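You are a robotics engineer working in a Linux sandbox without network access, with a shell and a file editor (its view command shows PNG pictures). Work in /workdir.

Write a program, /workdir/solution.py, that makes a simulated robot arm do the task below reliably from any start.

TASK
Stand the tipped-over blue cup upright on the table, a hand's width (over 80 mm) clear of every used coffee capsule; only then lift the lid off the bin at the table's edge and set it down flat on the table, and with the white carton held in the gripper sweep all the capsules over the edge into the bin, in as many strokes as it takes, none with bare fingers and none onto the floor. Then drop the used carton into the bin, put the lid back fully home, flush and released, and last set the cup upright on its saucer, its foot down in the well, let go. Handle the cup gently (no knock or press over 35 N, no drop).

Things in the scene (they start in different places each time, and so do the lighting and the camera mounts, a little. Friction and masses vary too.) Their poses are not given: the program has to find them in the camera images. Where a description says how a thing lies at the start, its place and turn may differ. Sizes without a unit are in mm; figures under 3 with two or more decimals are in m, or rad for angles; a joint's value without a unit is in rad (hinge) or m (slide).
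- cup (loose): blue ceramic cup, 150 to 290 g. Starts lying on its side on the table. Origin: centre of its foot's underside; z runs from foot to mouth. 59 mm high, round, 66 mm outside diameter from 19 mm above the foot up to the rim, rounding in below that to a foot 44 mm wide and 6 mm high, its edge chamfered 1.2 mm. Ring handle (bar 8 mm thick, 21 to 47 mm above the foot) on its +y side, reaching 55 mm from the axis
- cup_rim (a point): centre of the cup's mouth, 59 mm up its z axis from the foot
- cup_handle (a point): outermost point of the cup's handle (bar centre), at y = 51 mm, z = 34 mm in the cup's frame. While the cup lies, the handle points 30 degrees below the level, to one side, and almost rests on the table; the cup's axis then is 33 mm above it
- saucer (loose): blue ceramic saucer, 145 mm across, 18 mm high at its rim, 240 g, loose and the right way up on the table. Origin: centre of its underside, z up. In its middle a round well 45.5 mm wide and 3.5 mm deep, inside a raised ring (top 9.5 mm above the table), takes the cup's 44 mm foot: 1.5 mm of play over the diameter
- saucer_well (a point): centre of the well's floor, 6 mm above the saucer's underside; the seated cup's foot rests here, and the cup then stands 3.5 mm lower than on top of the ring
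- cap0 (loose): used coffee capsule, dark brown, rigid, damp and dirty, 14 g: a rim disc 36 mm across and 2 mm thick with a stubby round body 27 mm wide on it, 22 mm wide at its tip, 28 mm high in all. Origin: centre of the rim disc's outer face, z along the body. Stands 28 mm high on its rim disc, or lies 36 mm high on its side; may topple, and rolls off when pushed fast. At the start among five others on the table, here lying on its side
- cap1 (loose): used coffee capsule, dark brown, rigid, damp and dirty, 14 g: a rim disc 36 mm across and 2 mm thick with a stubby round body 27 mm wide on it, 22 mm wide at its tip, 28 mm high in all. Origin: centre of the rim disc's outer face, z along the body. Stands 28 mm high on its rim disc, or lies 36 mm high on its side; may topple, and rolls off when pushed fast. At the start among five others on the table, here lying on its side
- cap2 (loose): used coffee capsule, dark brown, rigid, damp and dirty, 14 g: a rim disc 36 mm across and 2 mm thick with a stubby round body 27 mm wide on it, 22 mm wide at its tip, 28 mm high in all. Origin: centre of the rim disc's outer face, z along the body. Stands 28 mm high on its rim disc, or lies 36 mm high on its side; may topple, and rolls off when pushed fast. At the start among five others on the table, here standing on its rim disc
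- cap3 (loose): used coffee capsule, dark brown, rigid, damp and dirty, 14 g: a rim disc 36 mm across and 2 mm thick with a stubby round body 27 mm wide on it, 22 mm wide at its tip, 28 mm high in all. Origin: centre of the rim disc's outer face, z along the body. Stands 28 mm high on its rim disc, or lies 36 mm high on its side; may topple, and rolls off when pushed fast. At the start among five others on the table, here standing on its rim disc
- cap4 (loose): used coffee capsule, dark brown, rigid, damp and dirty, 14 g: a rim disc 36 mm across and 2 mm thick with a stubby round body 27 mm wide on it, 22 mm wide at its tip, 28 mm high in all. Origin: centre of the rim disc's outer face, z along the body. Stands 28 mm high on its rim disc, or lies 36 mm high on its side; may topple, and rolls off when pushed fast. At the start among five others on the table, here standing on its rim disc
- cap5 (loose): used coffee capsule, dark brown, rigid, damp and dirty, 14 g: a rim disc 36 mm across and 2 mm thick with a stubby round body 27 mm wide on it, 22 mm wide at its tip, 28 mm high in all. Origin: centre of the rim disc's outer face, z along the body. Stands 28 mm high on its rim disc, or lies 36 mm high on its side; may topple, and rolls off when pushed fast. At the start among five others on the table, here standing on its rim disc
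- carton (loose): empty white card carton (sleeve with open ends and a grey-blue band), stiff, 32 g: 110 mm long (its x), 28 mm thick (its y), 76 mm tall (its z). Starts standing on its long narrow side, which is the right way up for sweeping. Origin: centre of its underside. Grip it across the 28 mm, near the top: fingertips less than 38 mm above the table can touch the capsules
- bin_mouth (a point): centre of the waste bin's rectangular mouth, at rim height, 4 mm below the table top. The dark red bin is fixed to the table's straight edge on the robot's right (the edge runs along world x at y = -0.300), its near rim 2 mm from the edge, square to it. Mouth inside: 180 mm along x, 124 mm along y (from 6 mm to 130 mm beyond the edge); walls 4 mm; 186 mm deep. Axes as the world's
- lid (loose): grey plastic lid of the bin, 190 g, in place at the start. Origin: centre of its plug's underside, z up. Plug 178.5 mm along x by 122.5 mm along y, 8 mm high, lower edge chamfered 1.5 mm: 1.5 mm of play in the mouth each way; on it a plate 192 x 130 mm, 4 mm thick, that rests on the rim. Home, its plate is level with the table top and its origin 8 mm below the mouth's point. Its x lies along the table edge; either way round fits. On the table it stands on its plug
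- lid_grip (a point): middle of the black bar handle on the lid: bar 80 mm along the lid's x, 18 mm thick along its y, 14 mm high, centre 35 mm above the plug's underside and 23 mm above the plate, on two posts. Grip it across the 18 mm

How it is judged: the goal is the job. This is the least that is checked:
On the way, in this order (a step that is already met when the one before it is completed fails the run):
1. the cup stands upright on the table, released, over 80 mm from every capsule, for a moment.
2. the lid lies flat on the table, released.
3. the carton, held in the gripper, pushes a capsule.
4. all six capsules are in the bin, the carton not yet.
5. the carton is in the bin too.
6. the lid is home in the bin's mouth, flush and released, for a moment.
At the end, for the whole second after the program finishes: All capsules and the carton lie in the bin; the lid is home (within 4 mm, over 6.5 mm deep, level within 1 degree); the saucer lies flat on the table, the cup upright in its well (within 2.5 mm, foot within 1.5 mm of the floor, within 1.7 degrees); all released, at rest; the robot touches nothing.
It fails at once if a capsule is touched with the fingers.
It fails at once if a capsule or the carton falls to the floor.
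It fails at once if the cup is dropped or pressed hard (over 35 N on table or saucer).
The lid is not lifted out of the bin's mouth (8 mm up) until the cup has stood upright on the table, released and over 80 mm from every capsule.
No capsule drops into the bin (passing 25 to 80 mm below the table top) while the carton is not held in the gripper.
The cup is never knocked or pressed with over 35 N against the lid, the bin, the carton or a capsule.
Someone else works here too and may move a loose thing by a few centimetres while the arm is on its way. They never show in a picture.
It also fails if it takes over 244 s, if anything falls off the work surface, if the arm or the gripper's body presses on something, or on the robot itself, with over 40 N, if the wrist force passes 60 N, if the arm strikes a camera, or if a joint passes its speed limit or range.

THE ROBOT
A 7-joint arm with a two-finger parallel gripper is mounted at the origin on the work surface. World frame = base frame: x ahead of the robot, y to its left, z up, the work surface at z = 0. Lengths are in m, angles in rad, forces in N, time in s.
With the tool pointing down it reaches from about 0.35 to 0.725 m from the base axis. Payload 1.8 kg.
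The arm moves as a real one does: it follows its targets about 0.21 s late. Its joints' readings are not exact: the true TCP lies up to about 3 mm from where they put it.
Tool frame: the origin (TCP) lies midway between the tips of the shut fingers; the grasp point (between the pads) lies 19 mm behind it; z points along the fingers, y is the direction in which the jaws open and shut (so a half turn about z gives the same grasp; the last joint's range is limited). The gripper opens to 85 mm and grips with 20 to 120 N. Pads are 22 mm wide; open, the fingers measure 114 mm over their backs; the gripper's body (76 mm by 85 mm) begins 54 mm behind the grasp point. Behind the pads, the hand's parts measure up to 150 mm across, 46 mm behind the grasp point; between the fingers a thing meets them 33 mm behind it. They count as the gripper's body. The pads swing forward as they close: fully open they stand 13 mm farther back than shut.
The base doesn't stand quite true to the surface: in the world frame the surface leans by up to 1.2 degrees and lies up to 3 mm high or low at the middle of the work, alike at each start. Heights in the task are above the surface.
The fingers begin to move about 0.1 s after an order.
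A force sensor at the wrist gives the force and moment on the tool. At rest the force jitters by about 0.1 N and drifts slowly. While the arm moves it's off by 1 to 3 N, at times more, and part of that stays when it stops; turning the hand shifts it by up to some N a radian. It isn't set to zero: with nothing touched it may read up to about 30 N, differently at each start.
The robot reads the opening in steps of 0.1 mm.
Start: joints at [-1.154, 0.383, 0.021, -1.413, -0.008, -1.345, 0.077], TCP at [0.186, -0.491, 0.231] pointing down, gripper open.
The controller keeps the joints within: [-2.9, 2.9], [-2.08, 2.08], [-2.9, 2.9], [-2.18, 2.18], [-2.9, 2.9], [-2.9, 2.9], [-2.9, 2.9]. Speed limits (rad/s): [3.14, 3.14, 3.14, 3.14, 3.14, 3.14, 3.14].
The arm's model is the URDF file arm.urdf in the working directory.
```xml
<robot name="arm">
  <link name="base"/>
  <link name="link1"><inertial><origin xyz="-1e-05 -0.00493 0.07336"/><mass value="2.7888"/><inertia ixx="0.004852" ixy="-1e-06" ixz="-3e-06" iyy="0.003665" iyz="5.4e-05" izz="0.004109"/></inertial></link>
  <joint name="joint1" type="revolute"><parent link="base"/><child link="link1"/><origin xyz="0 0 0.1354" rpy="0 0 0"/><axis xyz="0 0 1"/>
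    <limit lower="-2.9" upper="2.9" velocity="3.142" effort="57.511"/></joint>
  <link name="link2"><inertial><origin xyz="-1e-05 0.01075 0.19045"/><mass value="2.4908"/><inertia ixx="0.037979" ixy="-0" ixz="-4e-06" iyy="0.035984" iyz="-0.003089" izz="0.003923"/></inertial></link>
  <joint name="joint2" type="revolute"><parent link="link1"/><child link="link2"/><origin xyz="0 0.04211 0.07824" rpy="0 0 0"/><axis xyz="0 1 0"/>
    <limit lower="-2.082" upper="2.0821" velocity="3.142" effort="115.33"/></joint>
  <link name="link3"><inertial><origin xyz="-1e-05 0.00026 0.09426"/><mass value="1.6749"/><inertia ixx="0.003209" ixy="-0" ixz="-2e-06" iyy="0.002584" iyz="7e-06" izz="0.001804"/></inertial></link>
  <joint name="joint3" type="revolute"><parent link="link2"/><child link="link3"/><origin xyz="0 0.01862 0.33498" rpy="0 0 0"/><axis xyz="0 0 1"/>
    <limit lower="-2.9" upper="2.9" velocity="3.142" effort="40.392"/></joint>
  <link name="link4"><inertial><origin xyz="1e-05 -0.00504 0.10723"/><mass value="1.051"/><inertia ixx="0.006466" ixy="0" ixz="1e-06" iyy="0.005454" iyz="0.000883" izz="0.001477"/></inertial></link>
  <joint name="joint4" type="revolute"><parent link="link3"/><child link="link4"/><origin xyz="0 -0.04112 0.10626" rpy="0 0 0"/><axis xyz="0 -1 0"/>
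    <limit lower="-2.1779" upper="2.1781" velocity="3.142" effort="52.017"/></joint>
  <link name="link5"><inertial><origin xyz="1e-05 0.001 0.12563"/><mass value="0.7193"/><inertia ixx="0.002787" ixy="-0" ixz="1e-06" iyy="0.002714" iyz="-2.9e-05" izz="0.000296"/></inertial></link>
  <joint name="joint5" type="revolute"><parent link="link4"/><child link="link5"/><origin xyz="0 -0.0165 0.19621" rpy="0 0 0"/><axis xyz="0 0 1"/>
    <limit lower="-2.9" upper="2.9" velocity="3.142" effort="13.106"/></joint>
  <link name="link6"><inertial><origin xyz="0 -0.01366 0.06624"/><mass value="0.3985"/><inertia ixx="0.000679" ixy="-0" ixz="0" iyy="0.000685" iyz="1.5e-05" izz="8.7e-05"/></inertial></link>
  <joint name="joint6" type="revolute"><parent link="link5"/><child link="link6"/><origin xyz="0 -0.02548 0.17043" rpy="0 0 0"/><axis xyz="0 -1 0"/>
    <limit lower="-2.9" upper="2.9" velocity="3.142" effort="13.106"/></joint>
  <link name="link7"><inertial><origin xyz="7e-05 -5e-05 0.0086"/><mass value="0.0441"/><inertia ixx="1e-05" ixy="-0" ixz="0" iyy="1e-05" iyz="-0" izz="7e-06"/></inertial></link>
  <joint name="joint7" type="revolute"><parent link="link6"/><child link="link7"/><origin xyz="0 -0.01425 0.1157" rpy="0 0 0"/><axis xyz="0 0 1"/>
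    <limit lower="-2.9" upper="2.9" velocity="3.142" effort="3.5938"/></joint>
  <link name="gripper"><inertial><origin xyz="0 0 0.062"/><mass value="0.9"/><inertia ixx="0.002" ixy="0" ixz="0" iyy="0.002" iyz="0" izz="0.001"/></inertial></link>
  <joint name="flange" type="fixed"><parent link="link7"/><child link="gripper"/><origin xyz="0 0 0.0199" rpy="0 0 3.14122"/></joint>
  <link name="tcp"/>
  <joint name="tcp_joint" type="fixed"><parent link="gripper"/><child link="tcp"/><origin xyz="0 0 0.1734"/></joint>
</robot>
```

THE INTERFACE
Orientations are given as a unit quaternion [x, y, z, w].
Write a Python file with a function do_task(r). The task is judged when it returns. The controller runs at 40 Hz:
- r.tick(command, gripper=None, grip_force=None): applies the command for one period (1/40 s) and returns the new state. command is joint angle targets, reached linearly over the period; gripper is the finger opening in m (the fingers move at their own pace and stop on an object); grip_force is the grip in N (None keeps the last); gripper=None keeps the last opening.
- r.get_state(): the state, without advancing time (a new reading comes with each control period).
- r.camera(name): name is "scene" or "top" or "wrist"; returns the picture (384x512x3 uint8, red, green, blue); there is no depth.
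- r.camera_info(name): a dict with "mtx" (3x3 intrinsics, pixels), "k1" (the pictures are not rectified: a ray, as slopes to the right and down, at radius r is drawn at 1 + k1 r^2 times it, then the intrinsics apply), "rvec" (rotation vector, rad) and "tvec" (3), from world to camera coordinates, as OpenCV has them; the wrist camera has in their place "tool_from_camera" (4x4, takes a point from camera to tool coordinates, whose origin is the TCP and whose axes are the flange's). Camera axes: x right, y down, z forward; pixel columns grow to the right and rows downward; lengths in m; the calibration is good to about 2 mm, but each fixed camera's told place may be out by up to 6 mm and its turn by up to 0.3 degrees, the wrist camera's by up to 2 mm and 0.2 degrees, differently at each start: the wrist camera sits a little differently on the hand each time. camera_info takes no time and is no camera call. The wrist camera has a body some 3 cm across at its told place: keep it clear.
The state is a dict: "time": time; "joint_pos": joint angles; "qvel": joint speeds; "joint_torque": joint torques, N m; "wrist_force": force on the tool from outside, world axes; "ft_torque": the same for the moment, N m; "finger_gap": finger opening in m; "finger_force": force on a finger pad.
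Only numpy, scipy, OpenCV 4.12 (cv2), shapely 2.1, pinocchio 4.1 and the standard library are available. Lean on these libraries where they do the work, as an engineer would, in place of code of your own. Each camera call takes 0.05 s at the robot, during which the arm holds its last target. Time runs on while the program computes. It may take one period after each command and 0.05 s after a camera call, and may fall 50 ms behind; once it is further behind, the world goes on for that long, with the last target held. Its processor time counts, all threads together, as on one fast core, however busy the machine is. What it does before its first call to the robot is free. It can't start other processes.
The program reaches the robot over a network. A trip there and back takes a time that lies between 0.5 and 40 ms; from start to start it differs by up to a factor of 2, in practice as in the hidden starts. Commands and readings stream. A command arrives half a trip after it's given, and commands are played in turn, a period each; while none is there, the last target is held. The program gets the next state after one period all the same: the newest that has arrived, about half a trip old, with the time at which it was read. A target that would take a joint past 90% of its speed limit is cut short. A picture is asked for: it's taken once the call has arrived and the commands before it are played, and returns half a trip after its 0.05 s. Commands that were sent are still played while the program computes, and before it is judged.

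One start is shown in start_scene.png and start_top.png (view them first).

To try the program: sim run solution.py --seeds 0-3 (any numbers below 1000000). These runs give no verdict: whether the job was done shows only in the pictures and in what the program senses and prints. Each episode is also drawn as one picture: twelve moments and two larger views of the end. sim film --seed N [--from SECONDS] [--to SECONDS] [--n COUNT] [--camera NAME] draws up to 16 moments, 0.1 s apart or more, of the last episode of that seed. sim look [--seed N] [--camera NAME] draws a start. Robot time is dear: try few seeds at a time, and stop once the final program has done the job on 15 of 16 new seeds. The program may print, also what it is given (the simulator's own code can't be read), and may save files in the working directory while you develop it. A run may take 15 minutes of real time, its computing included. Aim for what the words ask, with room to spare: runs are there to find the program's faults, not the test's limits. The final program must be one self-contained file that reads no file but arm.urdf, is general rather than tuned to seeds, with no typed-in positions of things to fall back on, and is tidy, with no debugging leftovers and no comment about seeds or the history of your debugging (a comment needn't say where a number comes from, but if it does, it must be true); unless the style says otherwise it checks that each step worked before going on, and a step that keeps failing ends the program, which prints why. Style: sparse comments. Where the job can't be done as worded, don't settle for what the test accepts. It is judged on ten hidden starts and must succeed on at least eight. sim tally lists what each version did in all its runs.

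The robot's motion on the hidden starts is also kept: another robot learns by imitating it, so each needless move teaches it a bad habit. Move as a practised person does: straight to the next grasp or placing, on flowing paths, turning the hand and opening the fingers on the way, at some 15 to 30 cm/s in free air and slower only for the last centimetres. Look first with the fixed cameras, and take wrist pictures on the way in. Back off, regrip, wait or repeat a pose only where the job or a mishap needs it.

View /workdir/start_scene.png

View /workdir/start_top.png

```bash
cd /workdir; ls -la; sim --help; sim run --help; sim look --help; sim film --help; nproc; python3 -V; python3 -c "import matplotlib" 
```

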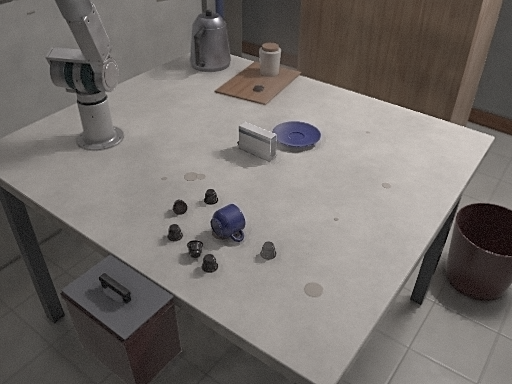

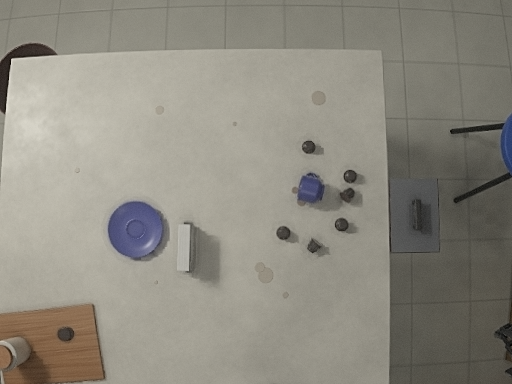

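```text
total 516
drwxr-xr-x  3 agent agent   4096 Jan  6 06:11 .
drwxr-xr-x 23 root  root    4096 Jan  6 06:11 ..
-rw-r--r--  1 agent agent   3451 Jan  1  1970 arm.urdf
drwxr-xr-x  2 agent agent   4096 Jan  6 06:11 pics
-rw-r--r--  1 agent agent 277417 Jan  1  1970 start_scene.png
-rw-r--r--  1 agent agent 231260 Jan  1  1970 start_top.png
usage: sim [-h] {run,look,film,tally} ...

positional arguments:
  {run,look,film,tally}

options:
  -h, --help            show this help message and exit
usage: sim run [-h] [--seeds SEEDS] [--film] program

positional arguments:
  program

options:
  -h, --help     show this help message and exit
  --seeds SEEDS
  --film
usage: sim look [-h] [--seed SEED] [--camera CAMERA]

options:
  -h, --help       show this help message and exit
  --seed SEED
  --camera CAMERA
usage: sim film [-h] [--seed SEED] [--from START] [--to STOP] [--n N]
                [--camera CAMERA]

options:
  -h, --help       show this help message and exit
  --seed SEED
  --from START
  --to STOP
  --n N
  --camera CAMERA
4
Python 3.13.15
Traceback (most recent call last):
  File "<string>", line 1, in <module>
    import matplotlib
ModuleNotFoundError: No module named 'matplotlib'
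```

```bash
cd /workdir; mkdir -p dev data; ls pics; cat > dev/dump.py <<'E'
import numpy as np, cv2, pickle, time, os
def do_task(r):
    d={}
    for n in ("scene","top","wrist"):
        d[n]=[r.camera(n) for _ in range(2)]; d[n+"_info"]=r.camera_info(n)
    d["state"]=r.get_state()
    print({k:v for k,v in d.items() if k.endswith("info") or k=="state"})
    k=0
    while os.path.exists(f"data/start{k}.pkl"): k+=1
    pickle.dump(d,open(f"data/start{k}.pkl","wb"))
    print(k, os.getcwd())
E
sim run dev/dump.py --seeds 0-0; sim look --seed 1; sim look --seed 2 --camera top; ls pics data; python3 -c "import numpy,scipy,cv2,shapely,pinocchio;print('ok')"
```

```text
seed 0: ran (1.63 s)
  peaks (forces smoothed over 0.04 s; joint_speed as a share of its limit): {'wrist_N': 0.09, 'joint_speed': 0.0}
  printed:
    {'scene_info': {'mtx': array([[482.44260392,   0.        , 254.51273686],
           [  0.        , 482.44260392, 192.51912146],
           [  0.        ,   0.        ,   1.        ]]), 'k1': -0.08969449035753622, 'rvec': array([ 2.12286941,  0.68968965, -0.34164797]), 'tvec': array([-0.47587254, -0.14072847,  1.41835287])}, 'top_info': {'mtx': array([[474.15987457,   0.        , 257.83341093],
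           [  0.        , 474.15987457, 192.02837829],
           [  0.        ,   0.        ,   1.        ]]), 'k1': -0.18916459735271016, 'rvec': array([ 2.14728924, -2.16475688,  0.11194588]), 'tvec': array([0.03483833, 0.56788521, 1.12051912])}, 'wrist_info': {'mtx': array([[413.61327267,   0.        , 258.6831246 ],
           [  0.        , 413.61327267, 188.58872946],
           [  0.        ,   0.        ,   1.        ]]), 'k1': -0.1277793556135865, 'tool_from_camera': array([[ 4.50030544e-04, -9.53225098e-01, -3.02260998e-01,
             7.62480151e-02],
           [ 9.99999888e-01,  3.84065489e-04,  2.77672711e-04,
             6.02777716e-03],
           [-1.48596579e-04, -3.02261089e-01,  9.53225163e-01,
            -1.42688204e-01],
           [ 0.00000000e+00,  0.00000000e+00,  0.00000000e+00,
             1.00000000e+00]])}, 'state': {'time': 0.3333, 'joint_pos': array([-1.15516445,  0.38890442,  0.02589203, -1.41345899,  0.00388148,
           -1.34773349,  0.07411047]), 'qvel': array([-0.00125433,  0.0017218 , -0.00078139,  0.00115115,  0.00403208,
           -0.00178605, -0.00037978]), 'joint_torque': array([-8.81004872e-02, -1.70951155e+01, -6.73694446e-01,  1.07339872e+01,
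           -3.96359617e-01, -2.10102995e-02,  6.38103869e-04]), 'wrist_force': array([ 2.09265694,  4.21117406, -7.11993992]), 'ft_torque': array([ 0.12864128, -0.00395739,  0.04011668]), 'finger_force': 0.0, 'finger_gap': 0.085432}}
    0 /workdir
1 run
picture: /workdir/pics/look_1.png
picture: /workdir/pics/look_2.png
data:
start0.pkl

pics:
look_1.png
look_2.png
ok
```

```bash
cd /workdir; sim run dev/dump.py --seeds 1-9 | grep -v "^  *\[" | cut -c1-100 | grep -E "seed|/workdir"; ls data pics; cat > dev/sheet.py <<'E'
import pickle,cv2,numpy as np
for n in ("top","scene","wrist"):
    ims=[pickle.load(open(f"data/start{k}.pkl","rb"))[n][0][...,::-1] for k in range(9)]
    cv2.imwrite(f"dev/{n}.png",np.vstack([np.hstack(ims[i*3:i*3+3]) for i in range(3)]))
for k in range(10):
    d=pickle.load(open(f"data/start{k}.pkl","rb"))
    for n in("top","scene"):
        i=d[n+"_info"];R=cv2.Rodrigues(i["rvec"])[0];print(k,n,(-R.T@i["tvec"]).round(3),round(i["k1"],3),i["mtx"][0,0].round(1),end=" | ")
    print(d["wrist_info"]["tool_from_camera"][:3,3].round(4), d["state"]["joint_pos"].round(3))
E
python3 dev/sheet.py
```

View /workdir/dev/top.png

View /workdir/dev/scene.png

View /workdir/dev/wrist.png

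```text
seed 1: ran (1.62 s)
    1 /workdir
seed 2: ran (1.63 s)
    2 /workdir
seed 3: ran (1.63 s)
    4 /workdir
seed 4: ran (1.62 s)
    3 /workdir
seed 5: ran (1.62 s)
    5 /workdir
seed 6: ran (1.62 s)
    6 /workdir
seed 7: ran (1.62 s)
    7 /workdir
seed 8: ran (1.63 s)
    8 /workdir
seed 9: ran (1.62 s)
    9 /workdir
data:
start0.pkl
start1.pkl
start2.pkl
start3.pkl
start4.pkl
start5.pkl
start6.pkl
start7.pkl
start8.pkl
start9.pkl

pics:
look_1.png
look_2.png
0 top [0.435 0.017 1.179] -0.189 474.2 | 0 scene [ 1.1   -0.712  0.736] -0.09 482.4 | [ 0.0762  0.006  -0.1427] [-1.155  0.389  0.026 -1.413  0.004 -1.348  0.074]
1 top [0.417 0.027 1.2  ] -0.189 474.2 | 1 scene [ 1.102 -0.733  0.697] -0.09 482.4 | [ 0.0762  0.006  -0.1427] [-1.155  0.389  0.026 -1.413  0.004 -1.348  0.074]
2 top [0.429 0.044 1.206] -0.189 474.2 | 2 scene [ 1.119 -0.706  0.721] -0.09 482.4 | [ 0.0762  0.006  -0.1427] [-1.155  0.389  0.026 -1.413  0.004 -1.348  0.074]
3 top [0.419 0.014 1.204] -0.189 474.2 | 3 scene [ 1.116 -0.696  0.722] -0.09 482.4 | [ 0.0762  0.006  -0.1427] [-1.155  0.389  0.026 -1.413  0.004 -1.348  0.074]
4 top [0.442 0.027 1.206] -0.189 474.2 | 4 scene [ 1.118 -0.721  0.722] -0.09 482.4 | [ 0.0762  0.006  -0.1427] [-1.155  0.389  0.026 -1.413  0.004 -1.348  0.074]
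5 top [0.427 0.039 1.191] -0.189 474.2 | 5 scene [ 1.106 -0.724  0.721] -0.09 482.4 | [ 0.0762  0.006  -0.1427] [-1.155  0.389  0.026 -1.413  0.004 -1.348  0.074]
6 top [0.454 0.013 1.193] -0.189 474.2 | 6 scene [ 1.101 -0.718  0.728] -0.09 482.4 | [ 0.0762  0.006  -0.1427] [-1.155  0.389  0.026 -1.413  0.004 -1.348  0.074]
7 top [0.414 0.018 1.184] -0.189 474.2 | 7 scene [ 1.094 -0.729  0.696] -0.09 482.4 | [ 0.0762  0.006  -0.1427] [-1.155  0.389  0.026 -1.414  0.004 -1.348  0.074]
8 top [0.449 0.036 1.196] -0.189 474.2 | 8 scene [ 1.133 -0.713  0.696] -0.09 482.4 | [ 0.0762  0.006  -0.1427] [-1.155  0.389  0.026 -1.413  0.004 -1.348  0.074]
9 top [0.428 0.026 1.205] -0.189 474.2 | 9 scene [ 1.107 -0.705  0.708] -0.09 482.4 | [ 0.0762  0.006  -0.1427] [-1.155  0.389  0.026 -1.413  0.004 -1.348  0.074]
```

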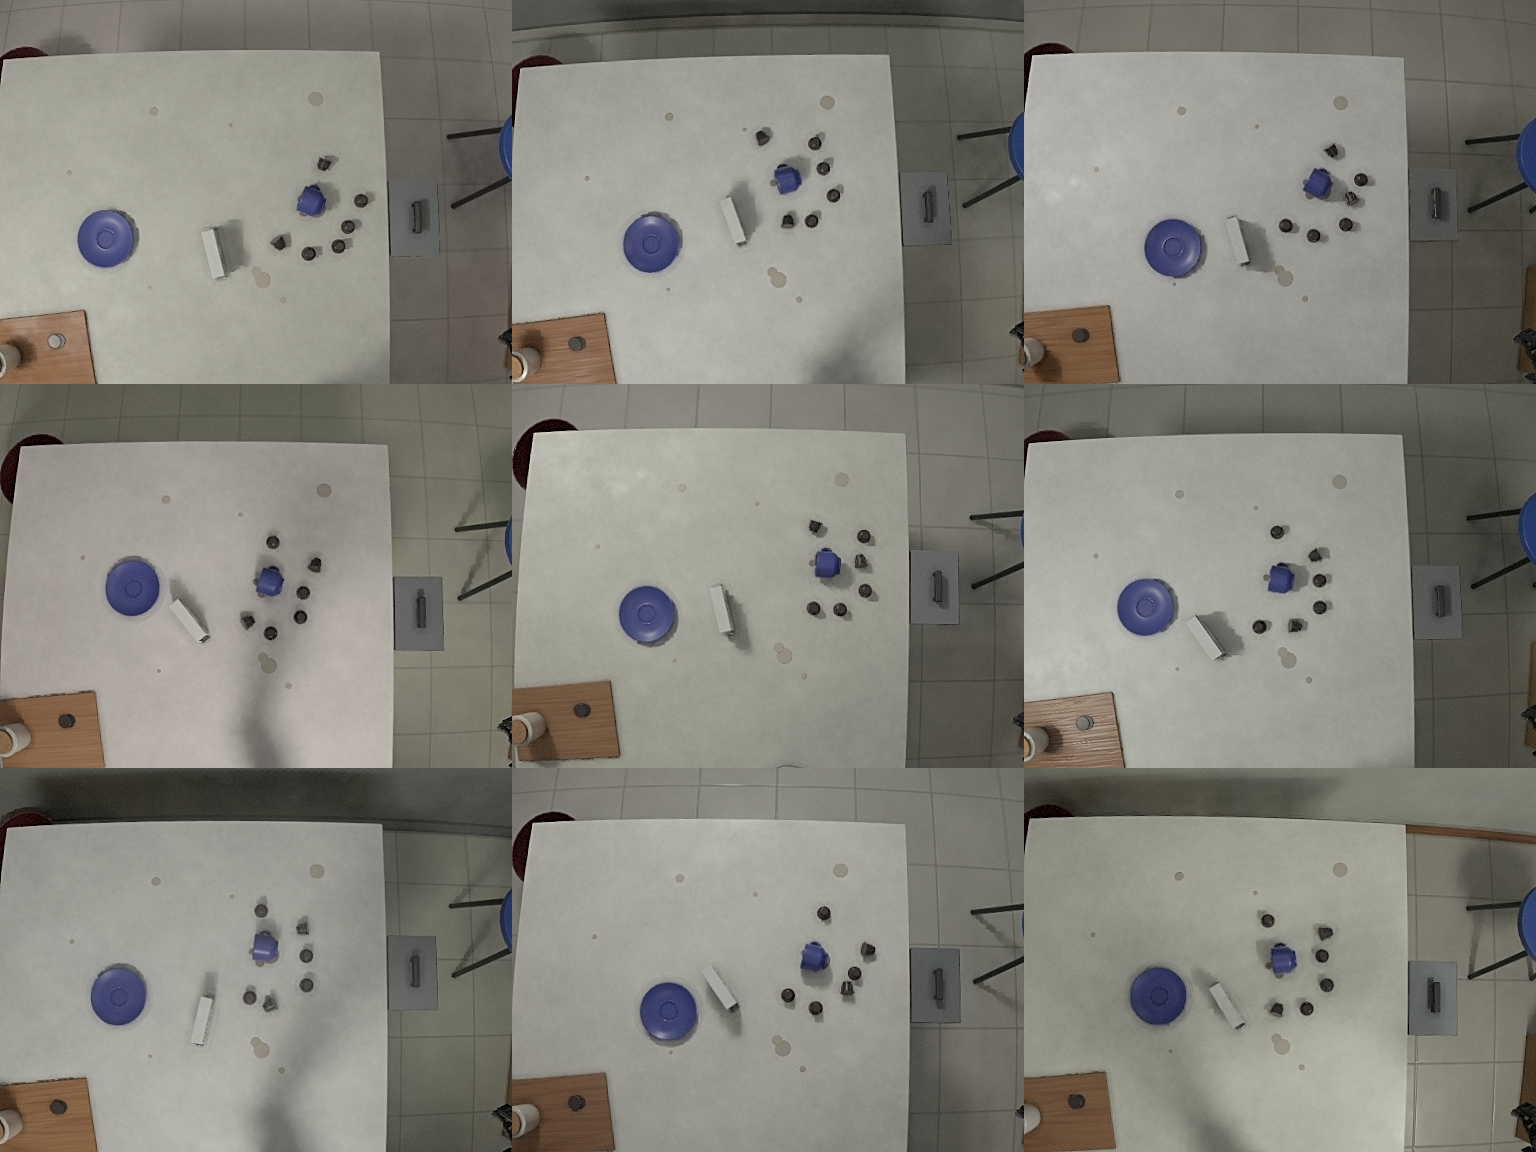

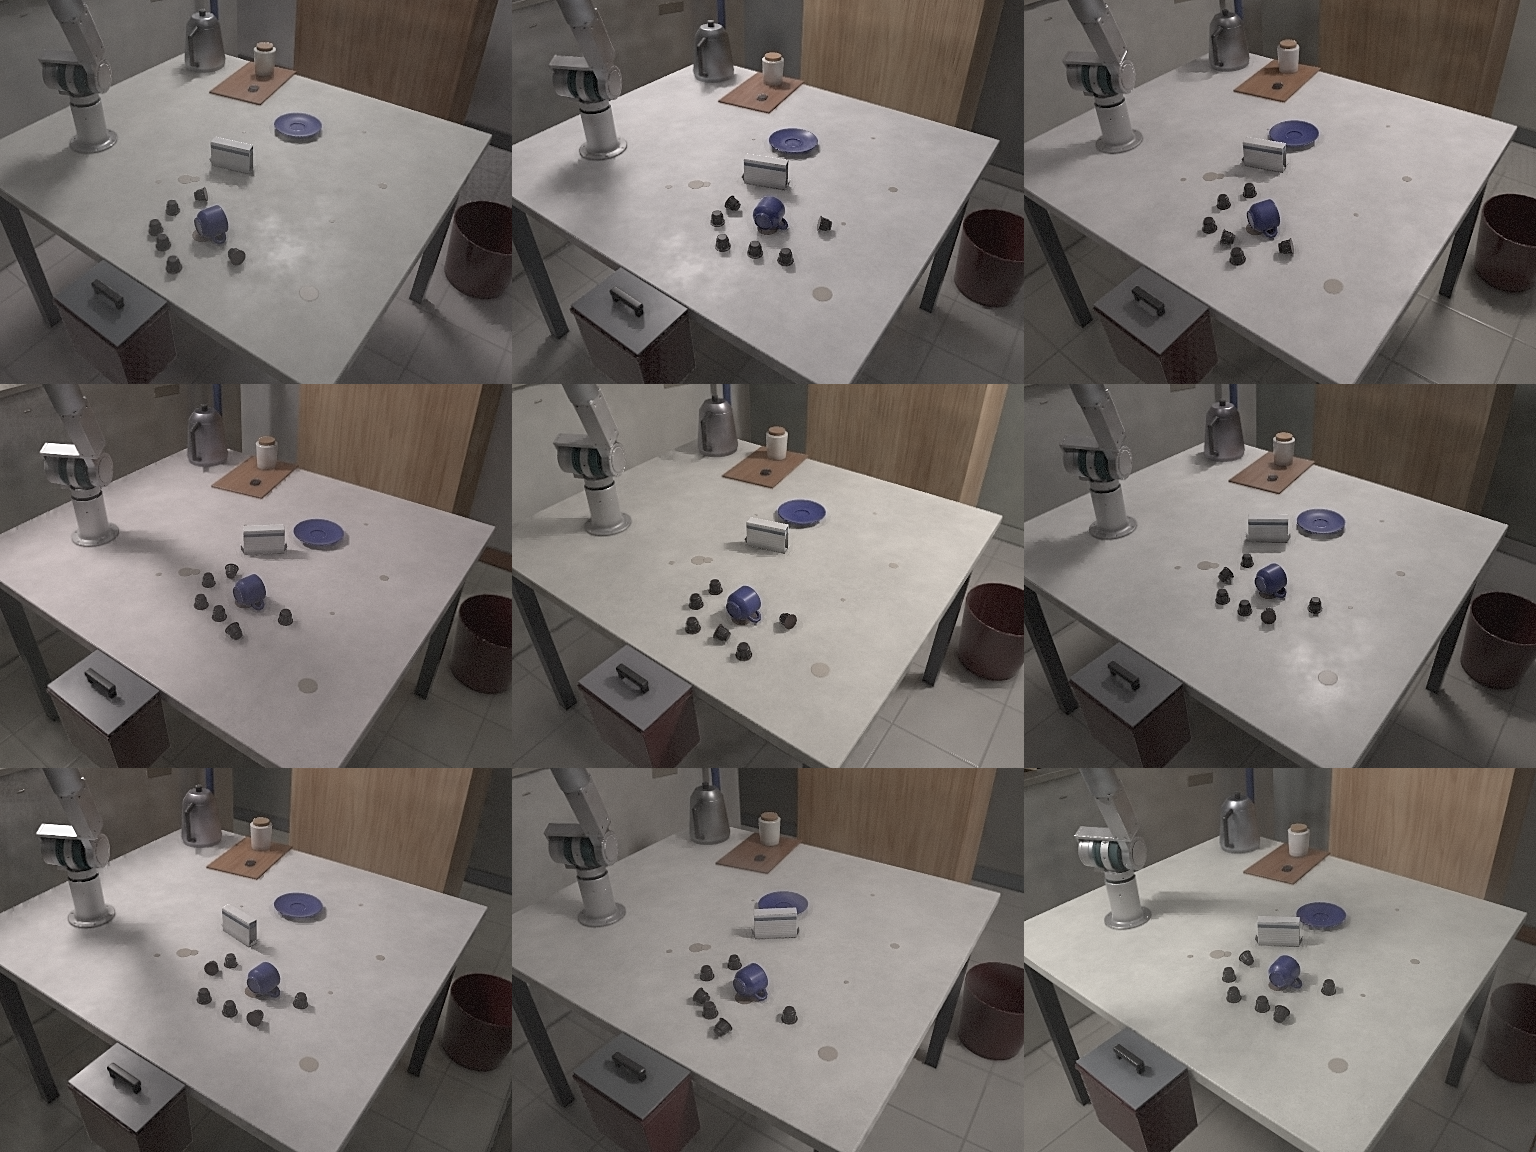

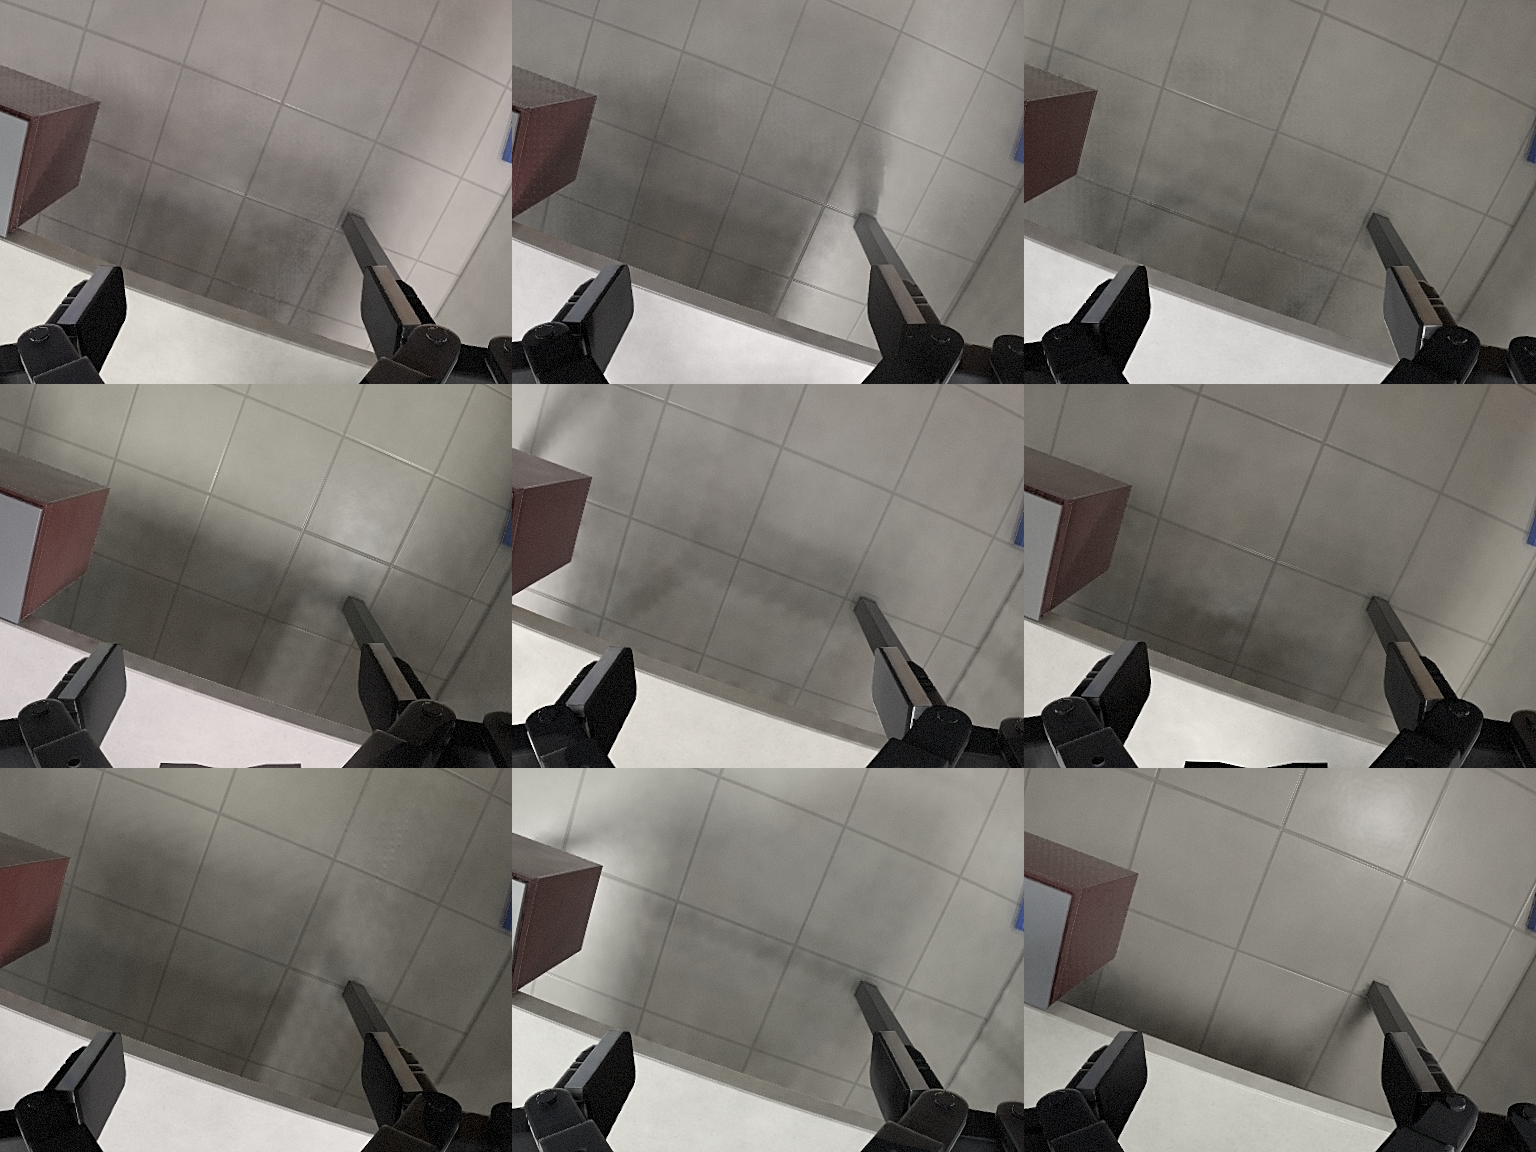

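```bash
cd /workdir; cat > dev/zoom.py <<'E'
import pickle,cv2,numpy as np
def back(i,uv,z):
    K=i["mtx"];p=cv2.undistortPoints(np.array([[uv]],float),K,np.array([i["k1"],0,0,0]))[0,0]
    R=cv2.Rodrigues(i["rvec"])[0];c=-R.T@i["tvec"];d=R.T@np.r_[p,1];return c+d*(z-c[2])/d[2]
rows=[]
for k in (0,6,8):
    d=pickle.load(open(f"data/start{k}.pkl","rb"))
    rows.append(np.hstack([cv2.resize(d["top"][0][130:290,170:450,::-1],None,fx=3,fy=3,interpolation=cv2.INTER_CUBIC),cv2.resize(d["scene"][0][115:275,130:350,::-1],None,fx=3,fy=3,interpolation=cv2.INTER_CUBIC)]))
cv2.imwrite("dev/z.png",np.vstack(rows))
d=pickle.load(open(f"data/start0.pkl","rb"));i=d["top_info"]
for n,uv,z in[("saucer",(106,238),.018),("carton",(214,253),.076),("cup",(311,202),.033),("lid",(414,218),0),("c1",(380,52),0),("c2",(3,58),0),("e",(390,380),0),("board",(86,311),0.01),("board",(94,380),0.01),("cap",(361,200),.014),("cap",(323,163),.014),("cap",(279,242),.014)]:print(n,back(i,uv,z).round(3))
print((d["top"][0].astype(float)-d["top"][1]).std(),(d["wrist"][0].astype(float)-d["wrist"][1]).std())
E
python3 dev/zoom.py
```

View /workdir/dev/z.png

```text
saucer [0.457 0.411 0.018]
carton [0.422 0.133 0.076]
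cup [ 0.543 -0.099  0.033]
lid [ 0.502 -0.364  0.   ]
c1 [ 0.945 -0.298  0.   ]
c2 [0.963 0.755 0.   ]
e [ 0.096 -0.297  0.   ]
board [0.273 0.466 0.01 ]
board [0.097 0.448 0.01 ]
cap [ 0.548 -0.226  0.014]
cap [ 0.642 -0.133  0.014]
cap [ 0.447 -0.02   0.014]
2.3595284072947527 3.9362237528004944
```

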